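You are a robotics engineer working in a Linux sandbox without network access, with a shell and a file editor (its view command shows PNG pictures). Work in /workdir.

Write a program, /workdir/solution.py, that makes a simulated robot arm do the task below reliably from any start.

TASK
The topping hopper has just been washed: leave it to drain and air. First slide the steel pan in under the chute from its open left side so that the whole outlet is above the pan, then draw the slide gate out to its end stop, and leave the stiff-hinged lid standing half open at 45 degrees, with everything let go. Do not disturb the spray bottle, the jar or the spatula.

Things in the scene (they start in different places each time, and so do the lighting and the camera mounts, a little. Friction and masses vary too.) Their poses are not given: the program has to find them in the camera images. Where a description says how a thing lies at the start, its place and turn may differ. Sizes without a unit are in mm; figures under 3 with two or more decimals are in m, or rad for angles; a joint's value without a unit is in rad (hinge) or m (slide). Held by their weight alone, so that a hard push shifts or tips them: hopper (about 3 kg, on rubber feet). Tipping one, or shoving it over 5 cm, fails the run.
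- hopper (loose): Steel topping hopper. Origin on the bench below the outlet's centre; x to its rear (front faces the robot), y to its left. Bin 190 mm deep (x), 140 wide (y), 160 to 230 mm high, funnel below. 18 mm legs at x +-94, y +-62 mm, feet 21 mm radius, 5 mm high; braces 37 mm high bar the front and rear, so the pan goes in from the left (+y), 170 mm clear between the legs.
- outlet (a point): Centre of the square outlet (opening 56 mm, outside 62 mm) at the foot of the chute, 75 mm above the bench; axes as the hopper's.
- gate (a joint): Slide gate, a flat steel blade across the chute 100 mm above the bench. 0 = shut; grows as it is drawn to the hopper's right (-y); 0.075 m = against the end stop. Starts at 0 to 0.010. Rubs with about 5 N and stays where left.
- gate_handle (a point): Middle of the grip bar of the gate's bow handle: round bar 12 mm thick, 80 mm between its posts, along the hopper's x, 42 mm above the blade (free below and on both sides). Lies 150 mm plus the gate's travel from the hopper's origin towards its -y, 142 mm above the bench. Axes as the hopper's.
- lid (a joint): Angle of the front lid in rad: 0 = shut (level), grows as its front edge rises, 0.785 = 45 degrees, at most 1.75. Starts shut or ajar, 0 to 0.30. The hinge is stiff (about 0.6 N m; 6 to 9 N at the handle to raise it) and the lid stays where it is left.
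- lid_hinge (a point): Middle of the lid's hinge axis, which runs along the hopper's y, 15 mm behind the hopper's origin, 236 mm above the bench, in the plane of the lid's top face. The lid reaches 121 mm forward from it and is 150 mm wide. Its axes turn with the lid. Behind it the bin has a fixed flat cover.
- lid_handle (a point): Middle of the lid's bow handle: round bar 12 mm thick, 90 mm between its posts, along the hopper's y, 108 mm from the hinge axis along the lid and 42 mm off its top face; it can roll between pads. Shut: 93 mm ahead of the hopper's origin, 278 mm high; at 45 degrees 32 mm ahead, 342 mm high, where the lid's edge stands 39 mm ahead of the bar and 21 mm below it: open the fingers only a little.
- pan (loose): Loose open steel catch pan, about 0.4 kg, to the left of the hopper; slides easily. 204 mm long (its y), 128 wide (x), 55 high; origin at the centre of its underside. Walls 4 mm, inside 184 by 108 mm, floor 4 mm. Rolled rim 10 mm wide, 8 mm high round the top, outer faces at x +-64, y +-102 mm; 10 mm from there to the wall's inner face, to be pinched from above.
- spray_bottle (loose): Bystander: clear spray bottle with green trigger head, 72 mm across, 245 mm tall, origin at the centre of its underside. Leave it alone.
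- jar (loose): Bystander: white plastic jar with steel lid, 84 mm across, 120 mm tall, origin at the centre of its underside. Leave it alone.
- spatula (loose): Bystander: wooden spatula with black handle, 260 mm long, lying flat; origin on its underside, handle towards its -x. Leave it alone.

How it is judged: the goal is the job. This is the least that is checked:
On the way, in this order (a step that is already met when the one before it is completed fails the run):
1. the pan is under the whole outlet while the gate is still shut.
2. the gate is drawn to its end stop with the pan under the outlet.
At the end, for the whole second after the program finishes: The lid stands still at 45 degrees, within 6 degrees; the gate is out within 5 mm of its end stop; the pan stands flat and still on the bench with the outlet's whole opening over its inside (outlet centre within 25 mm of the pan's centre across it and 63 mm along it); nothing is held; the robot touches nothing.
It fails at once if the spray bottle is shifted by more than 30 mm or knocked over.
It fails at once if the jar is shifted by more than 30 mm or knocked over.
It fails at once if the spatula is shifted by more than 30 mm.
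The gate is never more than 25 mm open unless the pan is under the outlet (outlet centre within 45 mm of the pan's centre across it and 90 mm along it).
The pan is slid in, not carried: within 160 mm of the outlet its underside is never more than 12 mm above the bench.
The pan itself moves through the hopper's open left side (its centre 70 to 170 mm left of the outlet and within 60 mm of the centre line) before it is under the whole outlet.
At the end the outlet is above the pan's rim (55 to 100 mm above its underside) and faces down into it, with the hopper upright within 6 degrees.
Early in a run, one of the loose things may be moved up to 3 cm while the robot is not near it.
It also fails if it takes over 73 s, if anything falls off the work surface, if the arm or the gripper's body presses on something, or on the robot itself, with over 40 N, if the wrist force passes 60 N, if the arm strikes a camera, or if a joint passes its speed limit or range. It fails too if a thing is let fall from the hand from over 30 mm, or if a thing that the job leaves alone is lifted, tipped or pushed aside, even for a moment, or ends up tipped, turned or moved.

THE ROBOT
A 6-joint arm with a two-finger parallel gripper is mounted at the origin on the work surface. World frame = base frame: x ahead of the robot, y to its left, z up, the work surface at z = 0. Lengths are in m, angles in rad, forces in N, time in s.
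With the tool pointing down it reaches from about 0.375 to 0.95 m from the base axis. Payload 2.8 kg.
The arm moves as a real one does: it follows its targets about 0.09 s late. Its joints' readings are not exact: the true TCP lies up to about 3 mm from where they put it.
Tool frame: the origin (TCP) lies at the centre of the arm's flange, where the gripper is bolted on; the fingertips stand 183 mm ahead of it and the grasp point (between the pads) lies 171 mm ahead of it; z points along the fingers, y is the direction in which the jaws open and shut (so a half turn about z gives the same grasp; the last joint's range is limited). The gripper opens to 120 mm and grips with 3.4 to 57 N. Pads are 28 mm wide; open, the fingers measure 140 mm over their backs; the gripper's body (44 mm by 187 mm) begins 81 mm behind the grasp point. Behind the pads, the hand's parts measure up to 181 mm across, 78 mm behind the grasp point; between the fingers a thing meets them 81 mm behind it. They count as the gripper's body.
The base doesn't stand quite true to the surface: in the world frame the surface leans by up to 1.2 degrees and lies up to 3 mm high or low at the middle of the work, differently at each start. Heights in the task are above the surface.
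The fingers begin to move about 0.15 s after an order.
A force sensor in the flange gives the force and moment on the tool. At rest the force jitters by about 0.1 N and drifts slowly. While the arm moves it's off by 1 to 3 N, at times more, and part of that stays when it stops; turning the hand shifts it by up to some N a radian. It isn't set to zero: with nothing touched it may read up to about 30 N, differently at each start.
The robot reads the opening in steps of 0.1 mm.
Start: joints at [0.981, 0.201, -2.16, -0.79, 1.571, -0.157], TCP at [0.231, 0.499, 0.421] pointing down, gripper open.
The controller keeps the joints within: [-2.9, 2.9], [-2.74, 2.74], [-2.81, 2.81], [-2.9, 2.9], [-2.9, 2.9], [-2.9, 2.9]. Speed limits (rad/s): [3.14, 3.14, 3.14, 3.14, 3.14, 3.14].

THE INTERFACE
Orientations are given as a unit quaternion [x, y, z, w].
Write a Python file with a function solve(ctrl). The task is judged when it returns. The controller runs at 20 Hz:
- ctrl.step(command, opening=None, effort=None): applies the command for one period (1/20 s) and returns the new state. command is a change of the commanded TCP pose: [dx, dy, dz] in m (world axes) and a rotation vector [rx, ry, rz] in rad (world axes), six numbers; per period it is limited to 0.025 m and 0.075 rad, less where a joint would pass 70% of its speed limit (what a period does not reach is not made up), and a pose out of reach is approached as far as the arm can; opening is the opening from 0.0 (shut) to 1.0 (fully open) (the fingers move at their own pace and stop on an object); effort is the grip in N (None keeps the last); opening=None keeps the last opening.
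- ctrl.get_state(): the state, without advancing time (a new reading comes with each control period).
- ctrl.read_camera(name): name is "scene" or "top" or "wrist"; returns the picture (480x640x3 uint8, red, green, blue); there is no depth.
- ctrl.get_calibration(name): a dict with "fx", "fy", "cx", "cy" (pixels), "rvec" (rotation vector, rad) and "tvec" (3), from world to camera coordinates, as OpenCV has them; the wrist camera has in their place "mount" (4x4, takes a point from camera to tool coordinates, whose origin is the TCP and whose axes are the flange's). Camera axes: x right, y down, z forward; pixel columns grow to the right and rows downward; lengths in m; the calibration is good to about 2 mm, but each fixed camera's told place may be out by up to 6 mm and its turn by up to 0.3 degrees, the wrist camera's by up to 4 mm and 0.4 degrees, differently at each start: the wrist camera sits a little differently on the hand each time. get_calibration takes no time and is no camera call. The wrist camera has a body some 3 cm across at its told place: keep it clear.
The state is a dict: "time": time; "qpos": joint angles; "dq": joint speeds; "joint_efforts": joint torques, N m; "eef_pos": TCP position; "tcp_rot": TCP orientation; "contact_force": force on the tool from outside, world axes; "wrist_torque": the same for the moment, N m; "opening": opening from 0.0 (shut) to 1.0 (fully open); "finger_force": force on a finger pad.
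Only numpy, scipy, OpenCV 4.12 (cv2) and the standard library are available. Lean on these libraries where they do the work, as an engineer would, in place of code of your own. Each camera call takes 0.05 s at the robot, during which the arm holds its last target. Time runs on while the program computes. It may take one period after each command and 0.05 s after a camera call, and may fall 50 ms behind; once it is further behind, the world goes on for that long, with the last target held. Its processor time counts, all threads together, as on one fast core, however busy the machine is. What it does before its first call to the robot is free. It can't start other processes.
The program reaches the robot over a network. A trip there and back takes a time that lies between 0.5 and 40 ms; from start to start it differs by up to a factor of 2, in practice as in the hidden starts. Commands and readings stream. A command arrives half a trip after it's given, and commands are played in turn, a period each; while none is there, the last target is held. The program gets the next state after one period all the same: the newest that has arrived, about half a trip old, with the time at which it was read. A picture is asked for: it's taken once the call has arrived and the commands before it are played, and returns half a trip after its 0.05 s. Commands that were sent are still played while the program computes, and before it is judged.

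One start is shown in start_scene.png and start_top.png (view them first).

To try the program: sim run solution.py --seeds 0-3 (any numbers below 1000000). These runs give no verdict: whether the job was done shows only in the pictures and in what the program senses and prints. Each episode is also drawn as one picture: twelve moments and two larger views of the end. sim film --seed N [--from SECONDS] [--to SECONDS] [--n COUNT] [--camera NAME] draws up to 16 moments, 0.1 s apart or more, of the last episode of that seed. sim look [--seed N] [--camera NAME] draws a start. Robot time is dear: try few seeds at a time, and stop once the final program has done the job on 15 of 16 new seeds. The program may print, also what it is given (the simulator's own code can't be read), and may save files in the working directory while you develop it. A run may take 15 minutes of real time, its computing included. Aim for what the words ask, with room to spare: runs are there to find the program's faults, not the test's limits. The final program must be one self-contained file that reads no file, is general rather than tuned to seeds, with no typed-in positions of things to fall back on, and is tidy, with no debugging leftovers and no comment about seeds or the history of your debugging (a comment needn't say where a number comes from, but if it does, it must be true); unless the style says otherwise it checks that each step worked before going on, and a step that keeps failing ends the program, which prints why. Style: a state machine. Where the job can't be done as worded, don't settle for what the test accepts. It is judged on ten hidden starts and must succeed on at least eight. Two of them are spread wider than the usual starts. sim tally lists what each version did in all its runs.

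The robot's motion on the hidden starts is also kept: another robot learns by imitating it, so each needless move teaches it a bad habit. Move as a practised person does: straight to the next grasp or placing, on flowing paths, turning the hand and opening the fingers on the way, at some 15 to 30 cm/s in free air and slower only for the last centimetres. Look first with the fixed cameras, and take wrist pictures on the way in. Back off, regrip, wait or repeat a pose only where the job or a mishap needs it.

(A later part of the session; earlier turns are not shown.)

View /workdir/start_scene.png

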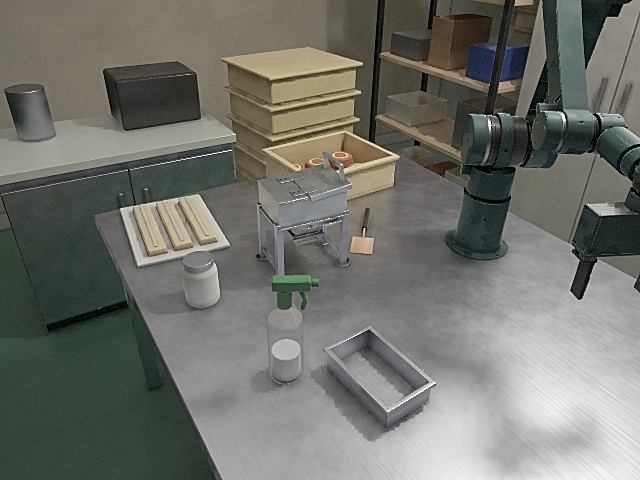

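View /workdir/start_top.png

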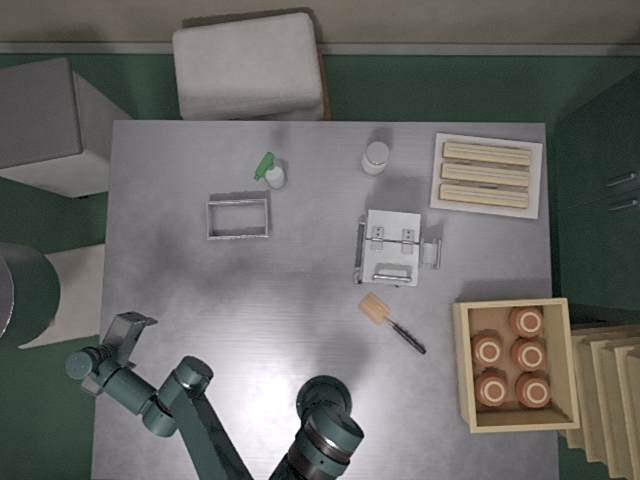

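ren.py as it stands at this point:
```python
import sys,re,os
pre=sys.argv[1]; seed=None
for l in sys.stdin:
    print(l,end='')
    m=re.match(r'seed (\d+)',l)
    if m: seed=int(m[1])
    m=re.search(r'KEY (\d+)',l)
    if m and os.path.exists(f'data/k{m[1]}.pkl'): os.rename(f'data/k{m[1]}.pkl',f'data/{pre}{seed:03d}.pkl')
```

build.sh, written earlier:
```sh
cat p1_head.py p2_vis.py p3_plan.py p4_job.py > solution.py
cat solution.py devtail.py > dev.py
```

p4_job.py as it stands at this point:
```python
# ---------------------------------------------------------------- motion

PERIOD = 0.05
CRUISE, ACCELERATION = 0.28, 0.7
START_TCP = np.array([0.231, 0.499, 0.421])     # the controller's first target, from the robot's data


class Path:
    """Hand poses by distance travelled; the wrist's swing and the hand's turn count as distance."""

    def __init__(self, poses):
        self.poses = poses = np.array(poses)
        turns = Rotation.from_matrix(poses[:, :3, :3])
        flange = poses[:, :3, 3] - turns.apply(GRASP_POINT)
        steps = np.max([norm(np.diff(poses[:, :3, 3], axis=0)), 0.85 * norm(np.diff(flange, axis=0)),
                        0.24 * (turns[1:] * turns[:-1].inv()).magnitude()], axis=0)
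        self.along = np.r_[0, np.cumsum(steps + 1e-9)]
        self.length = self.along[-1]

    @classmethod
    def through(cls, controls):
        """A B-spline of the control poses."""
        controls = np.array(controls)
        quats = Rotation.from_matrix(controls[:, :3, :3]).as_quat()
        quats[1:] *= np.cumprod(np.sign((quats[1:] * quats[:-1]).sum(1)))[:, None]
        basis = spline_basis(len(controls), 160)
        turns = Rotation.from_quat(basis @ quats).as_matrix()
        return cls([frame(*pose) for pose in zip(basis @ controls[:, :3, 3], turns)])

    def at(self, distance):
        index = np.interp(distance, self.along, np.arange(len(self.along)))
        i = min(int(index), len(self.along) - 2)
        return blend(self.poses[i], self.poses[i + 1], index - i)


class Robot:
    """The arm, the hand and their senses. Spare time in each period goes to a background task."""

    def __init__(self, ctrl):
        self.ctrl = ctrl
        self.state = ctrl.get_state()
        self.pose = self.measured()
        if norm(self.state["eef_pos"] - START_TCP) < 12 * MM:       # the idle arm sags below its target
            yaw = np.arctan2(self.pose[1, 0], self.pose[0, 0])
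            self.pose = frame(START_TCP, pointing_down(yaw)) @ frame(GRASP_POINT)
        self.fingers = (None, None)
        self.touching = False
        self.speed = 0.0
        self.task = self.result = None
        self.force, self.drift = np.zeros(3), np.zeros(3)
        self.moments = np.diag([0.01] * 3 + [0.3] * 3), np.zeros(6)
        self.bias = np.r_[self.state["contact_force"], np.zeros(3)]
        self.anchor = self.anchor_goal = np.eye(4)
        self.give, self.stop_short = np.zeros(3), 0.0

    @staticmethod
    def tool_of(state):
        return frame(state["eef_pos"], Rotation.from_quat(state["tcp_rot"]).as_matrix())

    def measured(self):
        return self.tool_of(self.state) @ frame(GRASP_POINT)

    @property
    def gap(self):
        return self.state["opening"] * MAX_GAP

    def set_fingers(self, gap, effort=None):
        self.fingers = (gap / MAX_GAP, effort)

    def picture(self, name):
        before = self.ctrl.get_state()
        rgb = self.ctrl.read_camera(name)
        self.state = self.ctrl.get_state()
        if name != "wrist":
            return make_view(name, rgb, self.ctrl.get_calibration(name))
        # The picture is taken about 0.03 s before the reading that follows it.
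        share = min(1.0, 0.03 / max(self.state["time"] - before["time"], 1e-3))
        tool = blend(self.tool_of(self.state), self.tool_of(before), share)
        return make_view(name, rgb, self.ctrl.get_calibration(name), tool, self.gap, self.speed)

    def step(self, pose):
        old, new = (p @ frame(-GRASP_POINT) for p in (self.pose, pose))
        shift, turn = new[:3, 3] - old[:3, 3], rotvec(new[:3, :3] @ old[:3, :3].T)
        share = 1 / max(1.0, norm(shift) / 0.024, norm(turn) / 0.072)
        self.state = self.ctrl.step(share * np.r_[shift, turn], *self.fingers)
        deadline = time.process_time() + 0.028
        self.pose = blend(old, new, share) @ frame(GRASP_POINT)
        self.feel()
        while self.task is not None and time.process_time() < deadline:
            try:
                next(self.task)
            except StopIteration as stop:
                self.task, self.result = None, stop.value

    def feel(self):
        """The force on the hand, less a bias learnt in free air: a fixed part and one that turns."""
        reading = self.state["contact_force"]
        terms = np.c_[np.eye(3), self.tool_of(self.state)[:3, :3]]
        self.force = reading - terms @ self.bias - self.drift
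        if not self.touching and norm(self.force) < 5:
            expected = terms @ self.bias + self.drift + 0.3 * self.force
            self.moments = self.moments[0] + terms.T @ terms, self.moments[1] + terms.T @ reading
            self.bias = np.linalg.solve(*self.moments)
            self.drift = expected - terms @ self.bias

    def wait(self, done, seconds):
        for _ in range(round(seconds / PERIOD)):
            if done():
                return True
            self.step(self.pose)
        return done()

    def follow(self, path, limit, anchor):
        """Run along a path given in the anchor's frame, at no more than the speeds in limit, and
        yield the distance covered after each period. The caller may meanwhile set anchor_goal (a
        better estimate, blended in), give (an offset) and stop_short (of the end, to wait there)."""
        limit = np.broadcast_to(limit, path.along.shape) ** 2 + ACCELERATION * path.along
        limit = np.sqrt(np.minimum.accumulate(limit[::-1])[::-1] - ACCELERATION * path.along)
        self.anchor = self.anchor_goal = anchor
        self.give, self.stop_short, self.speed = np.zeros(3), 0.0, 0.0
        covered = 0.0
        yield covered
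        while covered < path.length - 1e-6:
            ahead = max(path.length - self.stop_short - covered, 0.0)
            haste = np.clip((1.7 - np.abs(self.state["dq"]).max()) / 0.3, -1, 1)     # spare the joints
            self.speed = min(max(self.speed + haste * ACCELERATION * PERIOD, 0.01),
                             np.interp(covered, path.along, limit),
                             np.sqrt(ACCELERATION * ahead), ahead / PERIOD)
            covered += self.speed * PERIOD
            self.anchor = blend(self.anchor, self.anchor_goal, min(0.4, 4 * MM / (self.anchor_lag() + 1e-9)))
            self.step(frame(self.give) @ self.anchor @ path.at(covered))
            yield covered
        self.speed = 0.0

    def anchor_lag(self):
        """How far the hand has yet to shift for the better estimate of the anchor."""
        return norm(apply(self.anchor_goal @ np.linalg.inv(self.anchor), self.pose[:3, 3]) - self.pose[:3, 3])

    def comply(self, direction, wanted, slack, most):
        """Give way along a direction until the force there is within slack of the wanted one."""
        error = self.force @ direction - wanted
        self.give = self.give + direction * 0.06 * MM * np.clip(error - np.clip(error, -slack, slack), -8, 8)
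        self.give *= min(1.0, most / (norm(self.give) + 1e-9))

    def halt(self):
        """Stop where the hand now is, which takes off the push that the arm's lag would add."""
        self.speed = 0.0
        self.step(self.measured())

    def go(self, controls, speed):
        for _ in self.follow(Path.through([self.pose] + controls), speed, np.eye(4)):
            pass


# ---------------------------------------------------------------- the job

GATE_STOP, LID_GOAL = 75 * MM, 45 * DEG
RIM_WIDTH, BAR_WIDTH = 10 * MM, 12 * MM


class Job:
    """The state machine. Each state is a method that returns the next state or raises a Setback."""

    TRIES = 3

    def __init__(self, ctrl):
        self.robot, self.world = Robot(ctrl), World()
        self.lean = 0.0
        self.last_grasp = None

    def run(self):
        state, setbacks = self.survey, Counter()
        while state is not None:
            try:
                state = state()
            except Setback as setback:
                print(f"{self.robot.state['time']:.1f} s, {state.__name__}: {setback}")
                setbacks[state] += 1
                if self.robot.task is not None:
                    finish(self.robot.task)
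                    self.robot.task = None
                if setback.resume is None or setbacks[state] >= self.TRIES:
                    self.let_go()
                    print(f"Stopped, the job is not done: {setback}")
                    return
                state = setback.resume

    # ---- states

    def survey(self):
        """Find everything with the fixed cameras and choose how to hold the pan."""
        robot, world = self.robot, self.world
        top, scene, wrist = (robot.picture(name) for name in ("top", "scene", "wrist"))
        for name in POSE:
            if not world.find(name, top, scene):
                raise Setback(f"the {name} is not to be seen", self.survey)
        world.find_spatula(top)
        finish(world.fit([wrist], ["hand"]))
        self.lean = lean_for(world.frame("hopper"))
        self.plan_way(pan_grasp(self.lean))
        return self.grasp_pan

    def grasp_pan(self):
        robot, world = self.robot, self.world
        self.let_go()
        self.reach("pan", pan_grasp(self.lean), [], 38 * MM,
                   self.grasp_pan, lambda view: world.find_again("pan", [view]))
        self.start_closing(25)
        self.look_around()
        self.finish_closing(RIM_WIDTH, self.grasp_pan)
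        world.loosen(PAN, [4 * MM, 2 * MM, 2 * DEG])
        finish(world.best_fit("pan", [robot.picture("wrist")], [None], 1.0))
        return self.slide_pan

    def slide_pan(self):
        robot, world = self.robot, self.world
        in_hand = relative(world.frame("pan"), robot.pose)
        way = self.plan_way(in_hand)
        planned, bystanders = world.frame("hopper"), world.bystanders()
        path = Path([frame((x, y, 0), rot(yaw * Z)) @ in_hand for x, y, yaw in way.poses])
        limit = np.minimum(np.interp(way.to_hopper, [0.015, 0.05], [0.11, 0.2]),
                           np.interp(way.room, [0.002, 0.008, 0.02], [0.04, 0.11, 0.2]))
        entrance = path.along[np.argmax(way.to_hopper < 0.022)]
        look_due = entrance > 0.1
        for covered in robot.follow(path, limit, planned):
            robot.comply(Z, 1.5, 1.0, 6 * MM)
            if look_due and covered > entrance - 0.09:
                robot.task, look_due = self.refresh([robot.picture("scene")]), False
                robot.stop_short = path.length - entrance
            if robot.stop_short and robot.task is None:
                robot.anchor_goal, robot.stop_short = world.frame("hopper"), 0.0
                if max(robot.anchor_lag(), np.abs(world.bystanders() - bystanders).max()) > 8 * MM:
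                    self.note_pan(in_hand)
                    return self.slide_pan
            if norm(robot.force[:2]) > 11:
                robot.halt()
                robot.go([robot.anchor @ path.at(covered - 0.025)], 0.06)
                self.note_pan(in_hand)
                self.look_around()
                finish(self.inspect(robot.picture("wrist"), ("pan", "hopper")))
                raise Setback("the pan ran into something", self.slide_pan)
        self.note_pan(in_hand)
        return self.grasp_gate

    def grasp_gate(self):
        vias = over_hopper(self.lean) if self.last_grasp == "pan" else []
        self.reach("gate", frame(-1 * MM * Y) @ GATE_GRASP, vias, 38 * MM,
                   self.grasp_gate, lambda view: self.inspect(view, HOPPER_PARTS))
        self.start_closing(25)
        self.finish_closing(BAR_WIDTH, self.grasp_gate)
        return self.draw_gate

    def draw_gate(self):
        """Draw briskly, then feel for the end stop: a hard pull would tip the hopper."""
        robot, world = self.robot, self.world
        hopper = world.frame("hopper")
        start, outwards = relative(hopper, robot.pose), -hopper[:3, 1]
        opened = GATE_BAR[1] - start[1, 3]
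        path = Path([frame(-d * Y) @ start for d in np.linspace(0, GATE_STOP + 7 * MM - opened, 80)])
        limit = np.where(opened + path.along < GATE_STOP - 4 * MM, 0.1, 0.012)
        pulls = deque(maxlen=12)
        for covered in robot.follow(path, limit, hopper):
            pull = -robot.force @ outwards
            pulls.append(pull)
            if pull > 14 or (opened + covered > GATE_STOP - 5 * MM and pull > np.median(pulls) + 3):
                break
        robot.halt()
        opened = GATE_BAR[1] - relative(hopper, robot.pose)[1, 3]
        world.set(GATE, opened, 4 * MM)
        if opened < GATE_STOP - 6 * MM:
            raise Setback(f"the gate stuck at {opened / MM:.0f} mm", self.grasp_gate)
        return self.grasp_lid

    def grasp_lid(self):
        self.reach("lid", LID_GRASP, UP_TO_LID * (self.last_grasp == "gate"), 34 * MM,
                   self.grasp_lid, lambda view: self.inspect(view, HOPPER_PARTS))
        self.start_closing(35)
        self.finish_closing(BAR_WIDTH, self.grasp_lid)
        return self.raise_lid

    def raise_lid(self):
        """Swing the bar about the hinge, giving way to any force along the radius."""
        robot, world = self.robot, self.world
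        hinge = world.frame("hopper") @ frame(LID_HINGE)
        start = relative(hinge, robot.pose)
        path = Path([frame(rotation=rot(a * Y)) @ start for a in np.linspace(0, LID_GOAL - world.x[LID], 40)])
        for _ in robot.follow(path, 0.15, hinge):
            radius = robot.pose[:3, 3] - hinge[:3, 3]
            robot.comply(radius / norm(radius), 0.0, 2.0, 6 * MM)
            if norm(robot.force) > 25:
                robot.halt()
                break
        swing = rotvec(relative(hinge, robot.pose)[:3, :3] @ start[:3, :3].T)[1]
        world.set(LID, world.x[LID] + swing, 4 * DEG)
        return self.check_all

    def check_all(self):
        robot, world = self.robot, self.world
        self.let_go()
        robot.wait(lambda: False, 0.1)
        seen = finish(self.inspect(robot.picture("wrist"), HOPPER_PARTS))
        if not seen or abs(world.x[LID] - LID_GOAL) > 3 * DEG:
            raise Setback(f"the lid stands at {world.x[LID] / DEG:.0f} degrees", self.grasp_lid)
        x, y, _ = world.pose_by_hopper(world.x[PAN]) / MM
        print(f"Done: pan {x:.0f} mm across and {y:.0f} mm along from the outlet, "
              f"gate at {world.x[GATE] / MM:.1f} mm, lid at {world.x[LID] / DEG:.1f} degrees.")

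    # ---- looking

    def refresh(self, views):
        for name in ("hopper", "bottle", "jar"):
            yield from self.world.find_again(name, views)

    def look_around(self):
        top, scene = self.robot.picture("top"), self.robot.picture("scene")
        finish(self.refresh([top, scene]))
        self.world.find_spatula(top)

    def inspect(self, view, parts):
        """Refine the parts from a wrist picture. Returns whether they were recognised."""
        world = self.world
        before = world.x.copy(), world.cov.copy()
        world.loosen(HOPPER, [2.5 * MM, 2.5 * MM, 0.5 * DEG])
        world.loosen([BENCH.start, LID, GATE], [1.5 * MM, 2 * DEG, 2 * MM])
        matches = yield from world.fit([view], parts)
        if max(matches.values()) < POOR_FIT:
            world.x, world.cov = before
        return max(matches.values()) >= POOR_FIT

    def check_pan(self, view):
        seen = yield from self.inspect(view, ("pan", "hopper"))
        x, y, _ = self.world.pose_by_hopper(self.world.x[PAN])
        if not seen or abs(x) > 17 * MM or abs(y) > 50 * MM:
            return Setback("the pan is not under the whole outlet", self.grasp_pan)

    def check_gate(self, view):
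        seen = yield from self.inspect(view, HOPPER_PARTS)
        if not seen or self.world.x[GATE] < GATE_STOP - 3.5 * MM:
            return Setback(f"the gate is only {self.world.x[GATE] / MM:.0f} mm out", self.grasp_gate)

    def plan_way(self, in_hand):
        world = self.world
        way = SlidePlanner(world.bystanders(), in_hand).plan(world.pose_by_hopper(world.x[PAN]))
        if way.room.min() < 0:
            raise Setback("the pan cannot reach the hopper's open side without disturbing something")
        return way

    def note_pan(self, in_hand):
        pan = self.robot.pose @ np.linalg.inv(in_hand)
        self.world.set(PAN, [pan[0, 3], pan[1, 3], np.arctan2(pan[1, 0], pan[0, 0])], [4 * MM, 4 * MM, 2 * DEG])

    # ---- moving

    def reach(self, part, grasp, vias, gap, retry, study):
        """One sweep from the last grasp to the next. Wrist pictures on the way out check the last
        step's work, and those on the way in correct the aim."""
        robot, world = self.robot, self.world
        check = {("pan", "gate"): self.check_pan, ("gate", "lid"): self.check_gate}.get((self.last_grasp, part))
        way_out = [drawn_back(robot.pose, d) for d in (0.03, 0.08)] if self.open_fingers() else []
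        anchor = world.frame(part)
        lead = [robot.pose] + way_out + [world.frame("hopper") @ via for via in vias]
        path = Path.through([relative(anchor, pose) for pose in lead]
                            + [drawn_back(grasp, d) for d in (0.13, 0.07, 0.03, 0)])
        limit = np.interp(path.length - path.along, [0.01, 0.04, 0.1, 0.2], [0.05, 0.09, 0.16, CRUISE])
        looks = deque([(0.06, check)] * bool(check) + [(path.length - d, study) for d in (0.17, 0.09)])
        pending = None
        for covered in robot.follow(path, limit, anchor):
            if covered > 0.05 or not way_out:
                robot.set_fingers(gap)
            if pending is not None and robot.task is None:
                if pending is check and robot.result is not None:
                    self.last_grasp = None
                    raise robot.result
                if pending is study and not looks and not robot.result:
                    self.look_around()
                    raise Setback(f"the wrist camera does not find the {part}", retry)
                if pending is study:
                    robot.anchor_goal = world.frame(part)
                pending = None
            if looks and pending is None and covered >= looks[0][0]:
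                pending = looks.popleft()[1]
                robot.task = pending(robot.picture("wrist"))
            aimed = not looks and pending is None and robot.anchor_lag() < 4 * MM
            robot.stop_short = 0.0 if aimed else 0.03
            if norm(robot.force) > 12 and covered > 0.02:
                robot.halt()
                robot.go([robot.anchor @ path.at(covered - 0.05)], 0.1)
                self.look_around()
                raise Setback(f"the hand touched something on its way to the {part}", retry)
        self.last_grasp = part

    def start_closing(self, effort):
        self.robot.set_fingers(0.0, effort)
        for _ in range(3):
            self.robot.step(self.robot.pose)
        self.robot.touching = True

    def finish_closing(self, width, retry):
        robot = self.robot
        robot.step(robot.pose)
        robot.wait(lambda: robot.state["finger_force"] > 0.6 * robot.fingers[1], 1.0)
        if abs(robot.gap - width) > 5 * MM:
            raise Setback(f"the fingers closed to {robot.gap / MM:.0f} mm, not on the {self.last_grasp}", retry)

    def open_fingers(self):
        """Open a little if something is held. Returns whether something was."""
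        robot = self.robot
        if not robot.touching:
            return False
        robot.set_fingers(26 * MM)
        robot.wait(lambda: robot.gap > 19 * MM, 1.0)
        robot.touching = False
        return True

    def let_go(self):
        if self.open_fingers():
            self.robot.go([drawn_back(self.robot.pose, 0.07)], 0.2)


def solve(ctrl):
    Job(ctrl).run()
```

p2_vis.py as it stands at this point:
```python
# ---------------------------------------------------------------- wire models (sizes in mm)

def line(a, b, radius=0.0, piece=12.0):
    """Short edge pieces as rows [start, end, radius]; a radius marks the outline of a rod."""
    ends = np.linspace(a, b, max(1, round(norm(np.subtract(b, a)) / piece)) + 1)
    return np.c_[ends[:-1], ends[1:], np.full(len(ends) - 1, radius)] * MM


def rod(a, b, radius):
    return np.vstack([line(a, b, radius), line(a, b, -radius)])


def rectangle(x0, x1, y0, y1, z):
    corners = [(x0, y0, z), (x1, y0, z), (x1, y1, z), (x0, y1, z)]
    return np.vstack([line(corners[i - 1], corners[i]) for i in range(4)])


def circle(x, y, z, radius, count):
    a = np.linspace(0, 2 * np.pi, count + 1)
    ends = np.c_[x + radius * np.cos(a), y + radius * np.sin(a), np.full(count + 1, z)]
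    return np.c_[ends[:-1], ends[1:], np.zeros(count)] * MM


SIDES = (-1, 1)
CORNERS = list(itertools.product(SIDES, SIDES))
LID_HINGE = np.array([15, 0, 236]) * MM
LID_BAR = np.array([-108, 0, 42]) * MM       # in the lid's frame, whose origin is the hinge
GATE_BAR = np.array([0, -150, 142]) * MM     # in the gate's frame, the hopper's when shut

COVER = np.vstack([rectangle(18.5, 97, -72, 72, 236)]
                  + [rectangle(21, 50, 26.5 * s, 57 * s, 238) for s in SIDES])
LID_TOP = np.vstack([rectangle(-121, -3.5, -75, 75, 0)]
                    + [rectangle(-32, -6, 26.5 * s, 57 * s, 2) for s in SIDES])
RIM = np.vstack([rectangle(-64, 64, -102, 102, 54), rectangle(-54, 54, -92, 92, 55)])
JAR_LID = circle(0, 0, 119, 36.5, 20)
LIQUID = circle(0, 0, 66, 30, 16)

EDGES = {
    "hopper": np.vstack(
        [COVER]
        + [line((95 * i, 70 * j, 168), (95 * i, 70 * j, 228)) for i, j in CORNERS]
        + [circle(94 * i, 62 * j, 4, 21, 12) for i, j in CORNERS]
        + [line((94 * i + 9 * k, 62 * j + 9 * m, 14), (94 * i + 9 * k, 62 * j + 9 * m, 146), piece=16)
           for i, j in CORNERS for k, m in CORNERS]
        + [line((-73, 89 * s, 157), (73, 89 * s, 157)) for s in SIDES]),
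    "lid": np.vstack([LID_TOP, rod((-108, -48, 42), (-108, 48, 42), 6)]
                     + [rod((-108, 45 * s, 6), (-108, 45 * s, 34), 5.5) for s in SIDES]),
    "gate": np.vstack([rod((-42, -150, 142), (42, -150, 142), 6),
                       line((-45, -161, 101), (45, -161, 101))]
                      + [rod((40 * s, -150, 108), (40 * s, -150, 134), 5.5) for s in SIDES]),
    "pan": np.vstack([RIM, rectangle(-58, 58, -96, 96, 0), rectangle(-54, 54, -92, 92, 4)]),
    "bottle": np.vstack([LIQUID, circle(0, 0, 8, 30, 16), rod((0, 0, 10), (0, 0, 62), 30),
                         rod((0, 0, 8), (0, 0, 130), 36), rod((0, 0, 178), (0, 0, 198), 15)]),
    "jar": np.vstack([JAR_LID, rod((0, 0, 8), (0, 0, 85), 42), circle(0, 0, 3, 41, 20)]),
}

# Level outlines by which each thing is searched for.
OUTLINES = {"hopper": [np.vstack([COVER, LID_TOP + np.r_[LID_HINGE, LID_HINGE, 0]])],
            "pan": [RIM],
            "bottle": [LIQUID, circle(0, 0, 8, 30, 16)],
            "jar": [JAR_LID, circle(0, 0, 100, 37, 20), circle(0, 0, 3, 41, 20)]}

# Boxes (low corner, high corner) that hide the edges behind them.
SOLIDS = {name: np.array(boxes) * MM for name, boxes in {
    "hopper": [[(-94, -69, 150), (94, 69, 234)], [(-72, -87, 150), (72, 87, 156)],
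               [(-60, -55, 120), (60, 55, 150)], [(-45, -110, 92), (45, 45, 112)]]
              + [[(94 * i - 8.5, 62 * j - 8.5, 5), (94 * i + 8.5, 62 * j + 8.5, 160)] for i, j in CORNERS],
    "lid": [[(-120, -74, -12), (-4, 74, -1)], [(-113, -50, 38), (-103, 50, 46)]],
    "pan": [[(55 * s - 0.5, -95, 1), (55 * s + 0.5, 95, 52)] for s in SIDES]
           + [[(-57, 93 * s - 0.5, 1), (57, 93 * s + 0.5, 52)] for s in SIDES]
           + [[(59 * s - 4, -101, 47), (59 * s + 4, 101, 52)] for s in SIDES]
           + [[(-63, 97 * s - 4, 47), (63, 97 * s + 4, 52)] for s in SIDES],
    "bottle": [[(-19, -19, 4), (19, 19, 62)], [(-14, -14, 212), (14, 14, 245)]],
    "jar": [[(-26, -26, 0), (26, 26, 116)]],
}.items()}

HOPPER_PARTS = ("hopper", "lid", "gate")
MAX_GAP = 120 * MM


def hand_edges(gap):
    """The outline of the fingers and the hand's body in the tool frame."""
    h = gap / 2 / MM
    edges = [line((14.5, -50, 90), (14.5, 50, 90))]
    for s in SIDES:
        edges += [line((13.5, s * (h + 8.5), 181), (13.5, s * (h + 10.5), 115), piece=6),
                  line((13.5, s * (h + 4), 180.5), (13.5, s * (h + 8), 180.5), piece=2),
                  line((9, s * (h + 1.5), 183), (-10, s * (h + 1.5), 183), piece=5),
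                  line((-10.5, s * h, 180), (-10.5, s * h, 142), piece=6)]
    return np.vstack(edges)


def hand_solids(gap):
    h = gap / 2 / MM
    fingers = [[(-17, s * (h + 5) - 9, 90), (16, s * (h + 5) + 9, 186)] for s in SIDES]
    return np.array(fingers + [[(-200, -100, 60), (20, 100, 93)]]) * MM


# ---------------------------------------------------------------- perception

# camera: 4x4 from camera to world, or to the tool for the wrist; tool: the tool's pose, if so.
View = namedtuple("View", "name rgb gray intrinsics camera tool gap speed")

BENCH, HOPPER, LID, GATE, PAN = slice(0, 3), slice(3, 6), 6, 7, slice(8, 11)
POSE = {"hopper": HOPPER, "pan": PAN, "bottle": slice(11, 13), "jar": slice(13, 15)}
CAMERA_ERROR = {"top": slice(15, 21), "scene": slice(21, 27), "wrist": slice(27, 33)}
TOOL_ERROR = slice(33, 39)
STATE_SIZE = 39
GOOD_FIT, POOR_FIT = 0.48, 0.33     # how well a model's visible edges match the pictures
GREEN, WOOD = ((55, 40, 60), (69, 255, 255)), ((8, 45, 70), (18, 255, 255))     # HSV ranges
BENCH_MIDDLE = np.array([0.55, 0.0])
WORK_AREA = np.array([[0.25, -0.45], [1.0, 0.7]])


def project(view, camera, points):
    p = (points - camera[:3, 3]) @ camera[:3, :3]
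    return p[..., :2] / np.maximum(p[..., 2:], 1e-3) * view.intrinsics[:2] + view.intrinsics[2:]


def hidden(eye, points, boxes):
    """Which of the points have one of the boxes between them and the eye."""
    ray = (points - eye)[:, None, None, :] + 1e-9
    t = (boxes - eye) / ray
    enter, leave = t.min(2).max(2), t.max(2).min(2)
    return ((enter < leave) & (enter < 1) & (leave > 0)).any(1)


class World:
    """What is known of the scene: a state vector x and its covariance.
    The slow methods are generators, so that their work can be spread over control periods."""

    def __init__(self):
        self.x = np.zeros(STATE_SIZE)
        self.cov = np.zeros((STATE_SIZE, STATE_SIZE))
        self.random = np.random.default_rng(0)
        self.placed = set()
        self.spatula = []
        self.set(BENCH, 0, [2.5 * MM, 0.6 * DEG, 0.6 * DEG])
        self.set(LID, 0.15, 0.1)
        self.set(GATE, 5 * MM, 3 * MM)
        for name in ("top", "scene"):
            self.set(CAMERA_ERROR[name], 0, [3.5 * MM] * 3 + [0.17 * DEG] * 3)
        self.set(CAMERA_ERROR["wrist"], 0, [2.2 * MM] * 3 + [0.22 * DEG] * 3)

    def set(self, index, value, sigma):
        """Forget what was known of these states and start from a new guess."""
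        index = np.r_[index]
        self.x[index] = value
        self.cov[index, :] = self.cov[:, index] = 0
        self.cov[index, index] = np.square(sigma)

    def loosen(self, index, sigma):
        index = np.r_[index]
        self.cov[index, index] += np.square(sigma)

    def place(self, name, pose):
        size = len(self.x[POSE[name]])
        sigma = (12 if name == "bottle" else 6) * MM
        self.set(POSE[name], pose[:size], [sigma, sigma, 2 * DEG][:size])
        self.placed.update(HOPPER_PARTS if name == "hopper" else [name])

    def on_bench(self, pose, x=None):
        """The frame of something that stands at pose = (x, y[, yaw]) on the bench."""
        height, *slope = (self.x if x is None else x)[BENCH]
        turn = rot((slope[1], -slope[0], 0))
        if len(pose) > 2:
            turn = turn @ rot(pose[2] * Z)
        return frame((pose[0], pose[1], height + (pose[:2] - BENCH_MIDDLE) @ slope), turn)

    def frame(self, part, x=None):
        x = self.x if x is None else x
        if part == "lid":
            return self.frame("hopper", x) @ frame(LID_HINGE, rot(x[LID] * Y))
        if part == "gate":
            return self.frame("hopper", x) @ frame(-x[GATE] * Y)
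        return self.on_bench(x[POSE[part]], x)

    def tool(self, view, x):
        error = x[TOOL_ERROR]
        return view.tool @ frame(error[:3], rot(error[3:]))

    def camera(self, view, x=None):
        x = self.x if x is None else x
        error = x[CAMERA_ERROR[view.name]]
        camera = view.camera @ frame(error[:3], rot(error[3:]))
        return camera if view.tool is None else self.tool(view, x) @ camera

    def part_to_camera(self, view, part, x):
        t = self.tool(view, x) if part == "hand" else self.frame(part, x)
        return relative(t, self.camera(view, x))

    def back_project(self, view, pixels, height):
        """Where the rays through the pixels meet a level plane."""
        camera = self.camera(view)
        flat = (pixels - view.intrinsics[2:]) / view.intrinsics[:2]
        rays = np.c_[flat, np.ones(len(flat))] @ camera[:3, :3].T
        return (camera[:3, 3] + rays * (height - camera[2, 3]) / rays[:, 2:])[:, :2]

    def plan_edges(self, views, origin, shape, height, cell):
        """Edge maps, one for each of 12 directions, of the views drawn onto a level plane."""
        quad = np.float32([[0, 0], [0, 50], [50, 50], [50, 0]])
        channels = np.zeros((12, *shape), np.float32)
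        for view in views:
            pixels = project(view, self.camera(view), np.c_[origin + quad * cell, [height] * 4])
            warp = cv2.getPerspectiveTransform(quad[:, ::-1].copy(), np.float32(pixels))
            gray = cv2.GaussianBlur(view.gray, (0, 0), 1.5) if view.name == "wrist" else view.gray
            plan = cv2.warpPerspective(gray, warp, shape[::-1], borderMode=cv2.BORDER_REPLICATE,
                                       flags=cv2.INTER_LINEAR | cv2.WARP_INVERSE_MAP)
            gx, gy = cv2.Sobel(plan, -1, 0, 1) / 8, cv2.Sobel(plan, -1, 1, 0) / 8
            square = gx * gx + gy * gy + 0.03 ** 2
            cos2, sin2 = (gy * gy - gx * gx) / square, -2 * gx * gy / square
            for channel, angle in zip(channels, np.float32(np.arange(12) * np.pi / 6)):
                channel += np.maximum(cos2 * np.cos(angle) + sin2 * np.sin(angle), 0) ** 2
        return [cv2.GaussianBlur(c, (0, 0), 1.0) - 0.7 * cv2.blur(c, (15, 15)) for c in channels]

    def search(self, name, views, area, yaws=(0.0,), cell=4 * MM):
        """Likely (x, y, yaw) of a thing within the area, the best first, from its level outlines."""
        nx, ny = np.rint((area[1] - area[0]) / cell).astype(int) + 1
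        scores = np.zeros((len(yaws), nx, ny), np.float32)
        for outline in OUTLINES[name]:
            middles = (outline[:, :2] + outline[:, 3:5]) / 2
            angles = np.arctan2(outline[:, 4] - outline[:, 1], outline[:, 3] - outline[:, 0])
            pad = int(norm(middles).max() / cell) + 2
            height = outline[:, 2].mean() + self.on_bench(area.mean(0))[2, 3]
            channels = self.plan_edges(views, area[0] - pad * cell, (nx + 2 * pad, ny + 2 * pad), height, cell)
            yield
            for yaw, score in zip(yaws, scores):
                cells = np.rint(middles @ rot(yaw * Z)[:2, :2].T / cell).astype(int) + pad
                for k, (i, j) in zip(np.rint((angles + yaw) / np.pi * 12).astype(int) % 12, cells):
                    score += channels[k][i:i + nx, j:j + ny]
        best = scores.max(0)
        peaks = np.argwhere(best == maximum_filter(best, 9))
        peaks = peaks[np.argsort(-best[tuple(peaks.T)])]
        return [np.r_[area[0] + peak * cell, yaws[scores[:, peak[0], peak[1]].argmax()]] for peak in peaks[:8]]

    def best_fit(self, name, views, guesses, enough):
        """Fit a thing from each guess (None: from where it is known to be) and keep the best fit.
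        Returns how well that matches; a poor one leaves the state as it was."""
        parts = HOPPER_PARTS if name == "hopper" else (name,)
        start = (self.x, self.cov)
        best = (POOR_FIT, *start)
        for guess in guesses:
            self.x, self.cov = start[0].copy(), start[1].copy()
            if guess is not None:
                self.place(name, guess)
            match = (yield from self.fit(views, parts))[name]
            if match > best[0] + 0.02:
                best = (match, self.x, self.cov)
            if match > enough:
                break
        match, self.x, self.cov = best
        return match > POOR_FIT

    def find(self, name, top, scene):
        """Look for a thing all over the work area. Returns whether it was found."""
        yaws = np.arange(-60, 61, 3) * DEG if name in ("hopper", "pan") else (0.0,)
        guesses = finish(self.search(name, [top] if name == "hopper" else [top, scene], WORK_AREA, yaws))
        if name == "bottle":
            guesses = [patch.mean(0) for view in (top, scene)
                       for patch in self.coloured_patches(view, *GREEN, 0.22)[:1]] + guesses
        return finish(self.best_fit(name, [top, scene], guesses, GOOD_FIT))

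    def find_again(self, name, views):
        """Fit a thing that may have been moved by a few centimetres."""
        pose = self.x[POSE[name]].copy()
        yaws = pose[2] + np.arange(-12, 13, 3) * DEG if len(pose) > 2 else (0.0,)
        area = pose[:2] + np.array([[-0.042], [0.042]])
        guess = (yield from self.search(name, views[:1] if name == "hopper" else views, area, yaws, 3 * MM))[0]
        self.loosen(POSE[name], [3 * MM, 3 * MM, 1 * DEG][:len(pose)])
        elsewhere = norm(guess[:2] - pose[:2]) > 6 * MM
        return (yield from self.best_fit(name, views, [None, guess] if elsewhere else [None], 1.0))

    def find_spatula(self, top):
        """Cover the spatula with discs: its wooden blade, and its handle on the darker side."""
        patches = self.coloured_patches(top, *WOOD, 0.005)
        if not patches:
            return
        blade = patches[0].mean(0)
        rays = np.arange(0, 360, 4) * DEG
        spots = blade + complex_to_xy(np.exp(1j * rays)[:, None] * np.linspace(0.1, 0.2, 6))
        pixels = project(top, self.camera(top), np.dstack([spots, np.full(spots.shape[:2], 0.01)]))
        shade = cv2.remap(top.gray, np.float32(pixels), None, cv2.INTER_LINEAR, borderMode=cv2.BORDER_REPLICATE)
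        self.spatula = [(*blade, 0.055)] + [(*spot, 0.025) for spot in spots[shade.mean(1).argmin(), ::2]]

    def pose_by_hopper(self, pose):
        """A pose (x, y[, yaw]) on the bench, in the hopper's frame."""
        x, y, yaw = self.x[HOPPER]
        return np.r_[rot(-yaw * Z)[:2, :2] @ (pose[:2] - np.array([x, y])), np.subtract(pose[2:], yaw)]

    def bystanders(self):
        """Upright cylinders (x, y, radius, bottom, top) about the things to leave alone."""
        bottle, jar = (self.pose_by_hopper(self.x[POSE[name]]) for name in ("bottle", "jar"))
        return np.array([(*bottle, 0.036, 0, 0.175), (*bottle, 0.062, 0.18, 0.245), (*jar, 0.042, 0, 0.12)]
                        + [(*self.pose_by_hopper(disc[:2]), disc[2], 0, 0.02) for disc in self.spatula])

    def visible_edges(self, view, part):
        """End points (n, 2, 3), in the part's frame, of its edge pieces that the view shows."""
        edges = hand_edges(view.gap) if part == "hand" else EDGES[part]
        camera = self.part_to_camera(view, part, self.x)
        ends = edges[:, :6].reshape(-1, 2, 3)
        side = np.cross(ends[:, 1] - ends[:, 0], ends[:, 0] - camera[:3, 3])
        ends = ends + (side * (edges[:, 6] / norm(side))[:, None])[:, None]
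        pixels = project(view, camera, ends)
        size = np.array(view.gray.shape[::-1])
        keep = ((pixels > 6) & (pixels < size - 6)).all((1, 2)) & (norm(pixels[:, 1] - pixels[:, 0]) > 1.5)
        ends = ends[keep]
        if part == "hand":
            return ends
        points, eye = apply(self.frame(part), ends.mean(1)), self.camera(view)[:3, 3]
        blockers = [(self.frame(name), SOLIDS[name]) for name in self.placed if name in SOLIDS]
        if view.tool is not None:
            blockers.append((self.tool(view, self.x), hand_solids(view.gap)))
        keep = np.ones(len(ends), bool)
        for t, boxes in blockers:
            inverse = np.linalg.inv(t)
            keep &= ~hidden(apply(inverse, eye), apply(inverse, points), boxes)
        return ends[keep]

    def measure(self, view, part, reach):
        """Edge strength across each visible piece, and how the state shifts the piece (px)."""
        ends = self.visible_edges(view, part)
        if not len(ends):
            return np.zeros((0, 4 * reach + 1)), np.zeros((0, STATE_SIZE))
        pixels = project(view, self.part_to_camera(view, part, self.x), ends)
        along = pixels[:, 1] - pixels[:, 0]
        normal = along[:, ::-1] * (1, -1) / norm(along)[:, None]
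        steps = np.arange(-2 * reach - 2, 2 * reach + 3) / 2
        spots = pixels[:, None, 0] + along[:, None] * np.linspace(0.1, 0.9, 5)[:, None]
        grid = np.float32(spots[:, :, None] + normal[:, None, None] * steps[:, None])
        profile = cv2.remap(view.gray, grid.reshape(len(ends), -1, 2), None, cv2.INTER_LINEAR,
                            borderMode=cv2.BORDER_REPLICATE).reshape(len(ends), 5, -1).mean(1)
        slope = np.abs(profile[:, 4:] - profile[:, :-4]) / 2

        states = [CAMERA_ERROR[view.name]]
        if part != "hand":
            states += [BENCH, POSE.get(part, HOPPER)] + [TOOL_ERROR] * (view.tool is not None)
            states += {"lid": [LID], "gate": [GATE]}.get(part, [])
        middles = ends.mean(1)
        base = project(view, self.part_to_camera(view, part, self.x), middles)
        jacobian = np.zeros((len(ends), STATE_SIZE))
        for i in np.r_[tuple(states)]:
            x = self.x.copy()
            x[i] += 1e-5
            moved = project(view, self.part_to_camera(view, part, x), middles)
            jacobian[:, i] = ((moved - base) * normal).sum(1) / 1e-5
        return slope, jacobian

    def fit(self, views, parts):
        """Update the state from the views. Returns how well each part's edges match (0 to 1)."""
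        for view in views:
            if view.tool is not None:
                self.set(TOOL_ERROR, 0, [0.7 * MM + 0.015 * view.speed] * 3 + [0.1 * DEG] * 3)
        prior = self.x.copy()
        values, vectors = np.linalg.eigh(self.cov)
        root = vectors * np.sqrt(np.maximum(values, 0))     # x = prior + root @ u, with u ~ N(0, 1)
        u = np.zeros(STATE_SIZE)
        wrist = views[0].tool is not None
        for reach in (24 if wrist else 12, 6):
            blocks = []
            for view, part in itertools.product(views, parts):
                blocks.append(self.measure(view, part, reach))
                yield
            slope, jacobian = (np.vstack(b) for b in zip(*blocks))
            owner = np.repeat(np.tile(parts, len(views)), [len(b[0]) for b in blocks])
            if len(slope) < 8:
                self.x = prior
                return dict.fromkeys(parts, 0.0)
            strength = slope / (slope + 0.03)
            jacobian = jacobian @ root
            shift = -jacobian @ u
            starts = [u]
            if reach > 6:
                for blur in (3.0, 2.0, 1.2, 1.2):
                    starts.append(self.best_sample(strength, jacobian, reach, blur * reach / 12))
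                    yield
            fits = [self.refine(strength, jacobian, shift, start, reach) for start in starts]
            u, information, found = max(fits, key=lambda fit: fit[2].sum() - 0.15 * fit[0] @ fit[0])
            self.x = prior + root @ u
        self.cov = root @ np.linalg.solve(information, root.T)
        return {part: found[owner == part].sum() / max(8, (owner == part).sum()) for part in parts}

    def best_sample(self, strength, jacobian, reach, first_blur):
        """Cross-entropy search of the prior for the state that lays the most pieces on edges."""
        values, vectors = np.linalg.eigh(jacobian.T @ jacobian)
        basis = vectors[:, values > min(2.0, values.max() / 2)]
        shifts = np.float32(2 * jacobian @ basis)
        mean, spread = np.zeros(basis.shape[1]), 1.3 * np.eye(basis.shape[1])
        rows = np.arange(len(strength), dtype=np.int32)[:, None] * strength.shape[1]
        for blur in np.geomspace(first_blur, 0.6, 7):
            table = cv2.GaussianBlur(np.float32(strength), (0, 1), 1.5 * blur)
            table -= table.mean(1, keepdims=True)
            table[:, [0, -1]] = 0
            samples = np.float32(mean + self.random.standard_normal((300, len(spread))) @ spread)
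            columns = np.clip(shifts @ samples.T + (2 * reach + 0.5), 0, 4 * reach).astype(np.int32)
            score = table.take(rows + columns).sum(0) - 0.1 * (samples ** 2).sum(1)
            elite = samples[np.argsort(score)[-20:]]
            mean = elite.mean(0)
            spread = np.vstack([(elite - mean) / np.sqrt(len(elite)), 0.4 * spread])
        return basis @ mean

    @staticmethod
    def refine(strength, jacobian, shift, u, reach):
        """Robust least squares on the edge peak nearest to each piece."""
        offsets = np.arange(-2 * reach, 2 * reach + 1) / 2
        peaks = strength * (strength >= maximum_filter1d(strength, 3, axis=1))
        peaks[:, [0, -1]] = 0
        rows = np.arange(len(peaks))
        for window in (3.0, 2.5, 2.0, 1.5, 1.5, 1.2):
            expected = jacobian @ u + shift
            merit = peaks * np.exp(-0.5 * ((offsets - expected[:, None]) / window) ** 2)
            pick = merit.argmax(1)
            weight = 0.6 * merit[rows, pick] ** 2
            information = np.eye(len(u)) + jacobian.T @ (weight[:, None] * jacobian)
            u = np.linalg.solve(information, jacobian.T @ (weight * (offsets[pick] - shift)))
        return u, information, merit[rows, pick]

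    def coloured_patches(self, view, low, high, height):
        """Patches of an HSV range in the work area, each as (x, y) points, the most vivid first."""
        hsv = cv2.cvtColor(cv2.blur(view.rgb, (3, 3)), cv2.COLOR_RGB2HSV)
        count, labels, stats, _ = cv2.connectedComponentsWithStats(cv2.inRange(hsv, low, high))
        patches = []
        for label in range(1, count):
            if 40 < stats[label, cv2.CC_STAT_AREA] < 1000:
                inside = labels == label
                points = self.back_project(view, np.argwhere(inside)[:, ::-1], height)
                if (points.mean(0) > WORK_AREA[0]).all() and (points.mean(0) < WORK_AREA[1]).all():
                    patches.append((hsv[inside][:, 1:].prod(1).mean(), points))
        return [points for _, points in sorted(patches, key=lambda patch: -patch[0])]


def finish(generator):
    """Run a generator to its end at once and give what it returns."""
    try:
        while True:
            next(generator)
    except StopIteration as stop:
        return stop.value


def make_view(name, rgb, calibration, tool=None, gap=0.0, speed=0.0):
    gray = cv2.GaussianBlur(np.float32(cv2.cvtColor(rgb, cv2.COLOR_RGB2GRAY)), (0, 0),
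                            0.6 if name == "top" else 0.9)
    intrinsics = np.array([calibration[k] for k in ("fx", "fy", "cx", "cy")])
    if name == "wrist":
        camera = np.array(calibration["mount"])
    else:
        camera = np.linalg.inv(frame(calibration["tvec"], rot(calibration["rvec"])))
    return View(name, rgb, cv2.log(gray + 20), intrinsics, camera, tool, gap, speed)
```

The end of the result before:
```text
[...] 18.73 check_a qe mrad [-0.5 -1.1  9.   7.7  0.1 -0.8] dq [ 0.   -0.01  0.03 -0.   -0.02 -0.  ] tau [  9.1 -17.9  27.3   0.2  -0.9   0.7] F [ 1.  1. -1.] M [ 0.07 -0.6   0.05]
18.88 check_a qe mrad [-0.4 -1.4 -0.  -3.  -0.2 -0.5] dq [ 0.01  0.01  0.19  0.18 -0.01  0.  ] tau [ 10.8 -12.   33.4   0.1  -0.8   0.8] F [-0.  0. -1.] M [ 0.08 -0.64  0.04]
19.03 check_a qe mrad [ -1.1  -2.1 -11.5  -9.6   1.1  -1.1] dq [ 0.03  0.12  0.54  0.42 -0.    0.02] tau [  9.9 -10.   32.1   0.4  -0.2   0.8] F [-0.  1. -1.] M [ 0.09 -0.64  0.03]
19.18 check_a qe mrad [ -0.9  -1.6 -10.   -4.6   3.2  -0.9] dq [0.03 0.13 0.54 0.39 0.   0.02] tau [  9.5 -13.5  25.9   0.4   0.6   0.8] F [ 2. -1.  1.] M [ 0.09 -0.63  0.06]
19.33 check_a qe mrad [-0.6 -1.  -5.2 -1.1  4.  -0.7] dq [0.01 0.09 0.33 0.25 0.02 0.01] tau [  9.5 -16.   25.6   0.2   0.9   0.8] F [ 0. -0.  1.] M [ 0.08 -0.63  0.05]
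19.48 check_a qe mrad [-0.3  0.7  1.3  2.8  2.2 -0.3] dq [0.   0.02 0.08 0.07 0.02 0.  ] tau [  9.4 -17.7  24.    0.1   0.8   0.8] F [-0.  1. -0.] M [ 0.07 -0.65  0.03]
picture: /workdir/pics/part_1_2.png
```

```bash
cd /workdir; python3 - <<'E'
s=open('p4_job.py').read()
a=s.index("    def draw_gate");b=s.index("    def grasp_lid")
s=s[:a]+'''    def draw_gate(self):
        """Draw briskly, then feel for the end stop: a hard pull would tip the hopper.
        Under load the hand lags its target by some mm, so progress is measured."""
        robot, world = self.robot, self.world
        hopper = world.frame("hopper")
        start, opened = relative(hopper, robot.pose), world.x[GATE]
        path = Path([start, frame(-(GATE_STOP + 25 * MM - opened) * Y) @ start])
        pulls = deque(maxlen=10)
        for _ in robot.follow(path, 0.1, hopper):
            opened = GATE_BAR[1] - relative(hopper, robot.measured())[1, 3]
            robot.speed_cap = np.interp(GATE_STOP - opened, [0.007, 0.03], [0.015, 0.1])
            robot.comply(hopper[:3, 0], 0.0, 1.5)
            robot.comply(hopper[:3, 2], 0.0, 1.5)
            pulls.append(robot.force @ hopper[:3, 1])
            at_stop = opened > GATE_STOP - 4 * MM and pulls[-1] > np.median(pulls) + 2.5
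            if at_stop or pulls[-1] > 15 or opened > GATE_STOP + 5 * MM:
                break
        robot.halt()
        world.set(GATE, opened, 3 * MM)
        if opened < GATE_STOP - 5 * MM:
            raise Setback(f"the gate stuck at {opened / MM:.0f} mm", self.grasp_gate)
        return self.grasp_lid

'''+s[b:]
a=s.index("        path = Path([frame(rotation=rot(a * Y))");b=s.index("        if not seen or abs(world.x[LID]")
s=s[:a]+'''        first = angle = world.x[LID]
        sense = np.sign(LID_GOAL - first)
        path = Path([frame(rotation=rot(a * Y)) @ start
                     for a in np.linspace(0, LID_GOAL - first + sense * 10 * DEG, 40)])
        held = relative(hinge, robot.measured())[:3, 3]
        for _ in robot.follow(path, np.interp(path.along, [0, 0.02], [0.06, 0.15]), hinge):
            bar = relative(hinge, robot.measured())[:3, 3]
            angle = first + np.arctan2(bar[0], bar[2]) - np.arctan2(held[0], held[2])
            left = sense * (LID_GOAL - angle)
            robot.speed_cap = np.interp(left, [2 * DEG, 12 * DEG], [0.035, 0.15])
            robot.comply(hinge[:3, :3] @ bar / norm(bar), 0.0, 1.5)
            if left < 0.4 * DEG or norm(robot.force) > 25:
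                break
        robot.halt()
        world.set(LID, angle, 2 * DEG)
        return self.check_all

    def check_all(self):
        robot, world = self.robot, self.world
        self.let_go()
        seen = finish(self.inspect([robot.picture("scene"), robot.picture("wrist")], HOPPER_PARTS))
'''+s[b:]
s=s.replace("def inspect(self, view, parts):","def inspect(self, views, parts):").replace("world.fit([view], parts)","world.fit(views, parts)").replace("self.inspect(view,","self.inspect([view],").replace('self.inspect(robot.picture("wrist"),','self.inspect([robot.picture("wrist")],').replace("Refine the parts from a wrist picture.","Refine the parts from close pictures.")
s=s.replace("robot.comply(Z, 1.5, 1.0, 6 * MM)","robot.comply(Z, 3.5, 2.5)")
s=s.replace("slack, most):","slack):").replace("0.06 * MM * np.clip(error - np.clip(error, -slack, slack), -8, 8)","0.09 * MM * np.clip(error - np.clip(error, -slack, slack), -5, 5)").replace("min(1.0, most / (norm","min(1.0, 8 * MM / (norm")
s=s.replace("[0.11, 0.2]","[0.11, 0.18]").replace("[0.04, 0.11, 0.2]","[0.04, 0.11, 0.18]")
s=s.replace("self.give, self.stop_short = np.zeros(3), 0.0","self.give, self.stop_short, self.speed_cap = np.zeros(3), 0.0, CRUISE")
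s=s.replace("self.give, self.stop_short, self.speed = np.zeros(3), 0.0, 0.0\n        covered = 0.0","self.give, self.stop_short, self.speed_cap = np.zeros(3), 0.0, CRUISE\n        covered = self.speed = 0.0")
s=s.replace("np.interp(covered, path.along, limit),","self.speed_cap, np.interp(covered, path.along, limit),")
s=s.replace("give (an offset) and stop_short (of the end, to wait there).","give (an offset), speed_cap and stop_short (to wait before the end).")
open('p4_job.py','w').write(s)
s=open('p2_vis.py').read()
s=s.replace("wrist = views[0].tool is not None\n        for reach in (24 if wrist else 12, 6):","for reach in (24 if any(view.name == \"wrist\" for view in views) else 12, 6):")
open('p2_vis.py','w').write(s)
E
sh build.sh; cp data/r002.pkl data/r902.pkl; for s in 0 7 14 19; do sim run dev.py --seeds $s | python3 ren.py r; done
```

```text
seed 0: ran (21.11 s, 0.59 s of it while the program computed)
  peaks (forces smoothed over 0.04 s; joint_speed as a share of its limit): {'wrist_N': 15.29, 'joint_speed': 0.47}
  printed:
       0.00 survey     hop [0. 0.] 0.0 z0.0 lid 8.6 gate 5.0 pan [0. 0. 0.] by [0. 0. 0. 0.] gap 120.0
       0.54 grasp_pan  hop [ 506.5 -115.8] 5.2 z1.0 lid 10.1 gate 8.4 pan [122.7 456.9   3.9] by [256.8 249.9 296.  -66.2] gap 120.0
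       3.66 slide_pan  hop [ 506.3 -116.2] 5.3 z3.6 lid 10.1 gate 8.6 pan [120.6 452.6   3.3] by [256.6 249.3 295.5 -66.1] gap 9.8
       7.02 grasp_gate hop [ 511.5 -111. ] 5.3 z3.4 lid 9.9 gate 8.7 pan [ 0.6 24.3 -1.5] by [250.5 244.5 290.1 -71. ] gap 9.7
      12.15 draw_gate  hop [ 513.4 -101.4] 4.9 z0.6 lid 9.9 gate 9.0 pan [-2.1 16.5 -0.8] by [246.9 239.4 288.2 -76.2] gap 11.4
      13.40 grasp_lid  hop [ 513.4 -101.4] 4.9 z0.6 lid 9.9 gate 73.4 pan [-2.1 16.5 -0.8] by [246.9 239.4 288.2 -76.2] gap 11.4
      17.19 raise_lid  hop [512.6 -99.4] 4.8 z0.6 lid 10.7 gate 76.8 pan [-1.7 14.4 -0.6] by [246.7 237.9 288.9 -77.5] gap 11.3
      18.64 check_all  hop [512.6 -99.4] 4.8 z0.6 lid 44.7 gate 76.8 pan [-1.7 14.4 -0.6] by [246.7 237.9 288.9 -77.5] gap 11.3
    Done: pan -2 mm across and 16 mm along from the outlet, gate at 76.0 mm, lid at 46.4 degrees.
    KEY 13143682
seed 0 drawn, picture: /workdir/pics/film_29_0.png
1 run
seed 7: ran (20.74 s, 0.81 s of it while the program computed)
  peaks (forces smoothed over 0.04 s; joint_speed as a share of its limit): {'wrist_N': 15.03, 'joint_speed': 0.55}
  printed:
       0.00 survey     hop [0. 0.] 0.0 z0.0 lid 8.6 gate 5.0 pan [0. 0. 0.] by [0. 0. 0. 0.] gap 120.0
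       0.62 grasp_pan  hop [566.8 -49.1] -17.7 z0.0 lid 13.2 gate 4.3 pan [-216.9  400.8   31. ] by [ 79.7 242.2 235.5   3.7] gap 120.0
       3.38 slide_pan  hop [570.6 -46.9] -17.8 z4.6 lid 13.5 gate 4.6 pan [-206.7  400.1   29.9] by [ 79.1 241.1 234.7   2.7] gap 10.6
       6.69 grasp_gate hop [571. -46.] -18.0 z4.6 lid 13.6 gate 4.6 pan [ 1.1 25.6 -2. ] by [ 78.2 240.3 234.6   1.4] gap 10.6
      11.89 draw_gate  hop [571.4 -47.2] -18.1 z1.4 lid 14.9 gate 1.1 pan [-7.9 27.6 -1.1] by [ 77.6 242.  234.7   3.4] gap 11.4
      13.04 grasp_lid  hop [571.4 -47.2] -18.1 z1.4 lid 14.9 gate 71.6 pan [-7.9 27.6 -1.1] by [ 77.6 242.  234.7   3.4] gap 11.4
      16.82 raise_lid  hop [572.8 -44.2] -18.7 z1.2 lid 13.6 gate 75.9 pan [-8.5 24.6 -0.5] by [ 74.8 239.7 234.4   2.7] gap 11.3
      18.22 check_all  hop [572.8 -44.2] -18.7 z1.2 lid 44.8 gate 75.9 pan [-8.5 24.6 -0.5] by [ 74.8 239.7 234.4   2.7] gap 11.3
    Done: pan -9 mm across and 25 mm along from the outlet, gate at 75.9 mm, lid at 45.8 degrees.
    KEY 13085313
seed 7 drawn, picture: /workdir/pics/film_30_7.png
1 run
seed 14: ran (21.21 s, 0.5 s of it while the program computed)
  peaks (forces smoothed over 0.04 s; joint_speed as a share of its limit): {'wrist_N': 17.64, 'joint_speed': 0.56}
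  printed:
       0.00 survey     hop [0. 0.] 0.0 z0.0 lid 8.6 gate 5.0 pan [0. 0. 0.] by [0. 0. 0. 0.] gap 120.0
       0.45 grasp_pan  hop [508.6 -59.4] 19.5 z-0.8 lid 7.1 gate 3.8 pan [188.3 213.3 -10.8] by [ 301.8  124.4  193.1 -139.2] gap 120.0
       3.82 slide_pan  hop [511.  -61.7] 19.7 z2.4 lid 7.3 gate 3.3 pan [189.8 206.7 -11.7] by [ 301.8  123.8  192.8 -139.2] gap 9.8
       6.97 grasp_gate hop [511.  -61.9] 19.5 z2.5 lid 7.2 gate 3.3 pan [ 0.8 24.9 -1.9] by [ 301.3  125.   193.  -138.1] gap 9.8
      12.11 draw_gate  hop [510.9 -63. ] 18.8 z0.1 lid 8.1 gate 5.6 pan [-0.4 30.5 -0.7] by [ 300.9  129.6  195.5 -135.1] gap 11.4
      13.41 grasp_lid  hop [510.9 -63. ] 18.8 z0.1 lid 8.1 gate 74.6 pan [-0.4 30.5 -0.7] by [ 300.9  129.6  195.5 -135.1] gap 11.4
      17.19 raise_lid  hop [510.2 -63.2] 18.6 z-1.1 lid 8.3 gate 76.8 pan [ 0.3 30.3 -0.5] by [ 301.5  130.2  196.9 -134.7] gap 11.3
      18.74 check_all  hop [510.2 -63.2] 18.6 z-1.1 lid 44.8 gate 76.8 pan [ 0.3 30.3 -0.5] by [ 301.5  130.2  196.9 -134.7] gap 11.3
    Done: pan 1 mm across and 30 mm along from the outlet, gate at 75.8 mm, lid at 46.5 degrees.
    KEY 13416920
seed 14 drawn, picture: /workdir/pics/film_31_14.png
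1 run
seed 19: ran (21.82 s, 0.67 s of it while the program computed)
  peaks (forces smoothed over 0.04 s; joint_speed as a share of its limit): {'wrist_N': 23.95, 'joint_speed': 0.56}
  printed:
       0.00 survey     hop [0. 0.] 0.0 z0.0 lid 8.6 gate 5.0 pan [0. 0. 0.] by [0. 0. 0. 0.] gap 120.0
       0.55 grasp_pan  hop [597.8 -27.4] -26.3 z-0.0 lid 6.1 gate 5.7 pan [-290.9  335.8   27.9] by [  9.9 277.4 205.6  44.3] gap 120.0
       3.28 slide_pan  hop [593.6 -28.3] -26.3 z2.5 lid 6.3 gate 5.6 pan [-297.4  325.9   27.3] by [  9.7 277.1 205.5  44.4] gap 10.6
       7.42 grasp_gate hop [593.7 -28.1] -26.3 z2.5 lid 6.2 gate 5.6 pan [ 0.8 25.  -1.7] by [  9.7 276.2 205.4  44. ] gap 10.6
      12.60 draw_gate  hop [598.  -28.5] -26.9 z-0.9 lid 5.4 gate 10.0 pan [-8.8 24.  -0.5] by [  4.5 275.8 202.6  45.5] gap 11.4
      13.95 grasp_lid  hop [598.  -28.5] -26.9 z-0.9 lid 5.4 gate 75.8 pan [-8.8 24.  -0.5] by [  4.5 275.8 202.6  45.5] gap 11.4
      17.73 raise_lid  hop [596.4 -30. ] -27.6 z-0.6 lid 5.7 gate 74.2 pan [-8.3 25.8  0.2] by [  2.2 277.8 202.9  49.9] gap 11.3
      19.38 check_all  hop [596.4 -30. ] -27.6 z-0.6 lid 44.9 gate 74.2 pan [-8.3 25.8  0.2] by [  2.2 277.8 202.9  49.9] gap 11.3
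    Done: pan -6 mm across and 27 mm along from the outlet, gate at 74.2 mm, lid at 46.2 degrees.
    KEY 13287283
seed 19 drawn, picture: /workdir/pics/film_32_19.png
1 run
```

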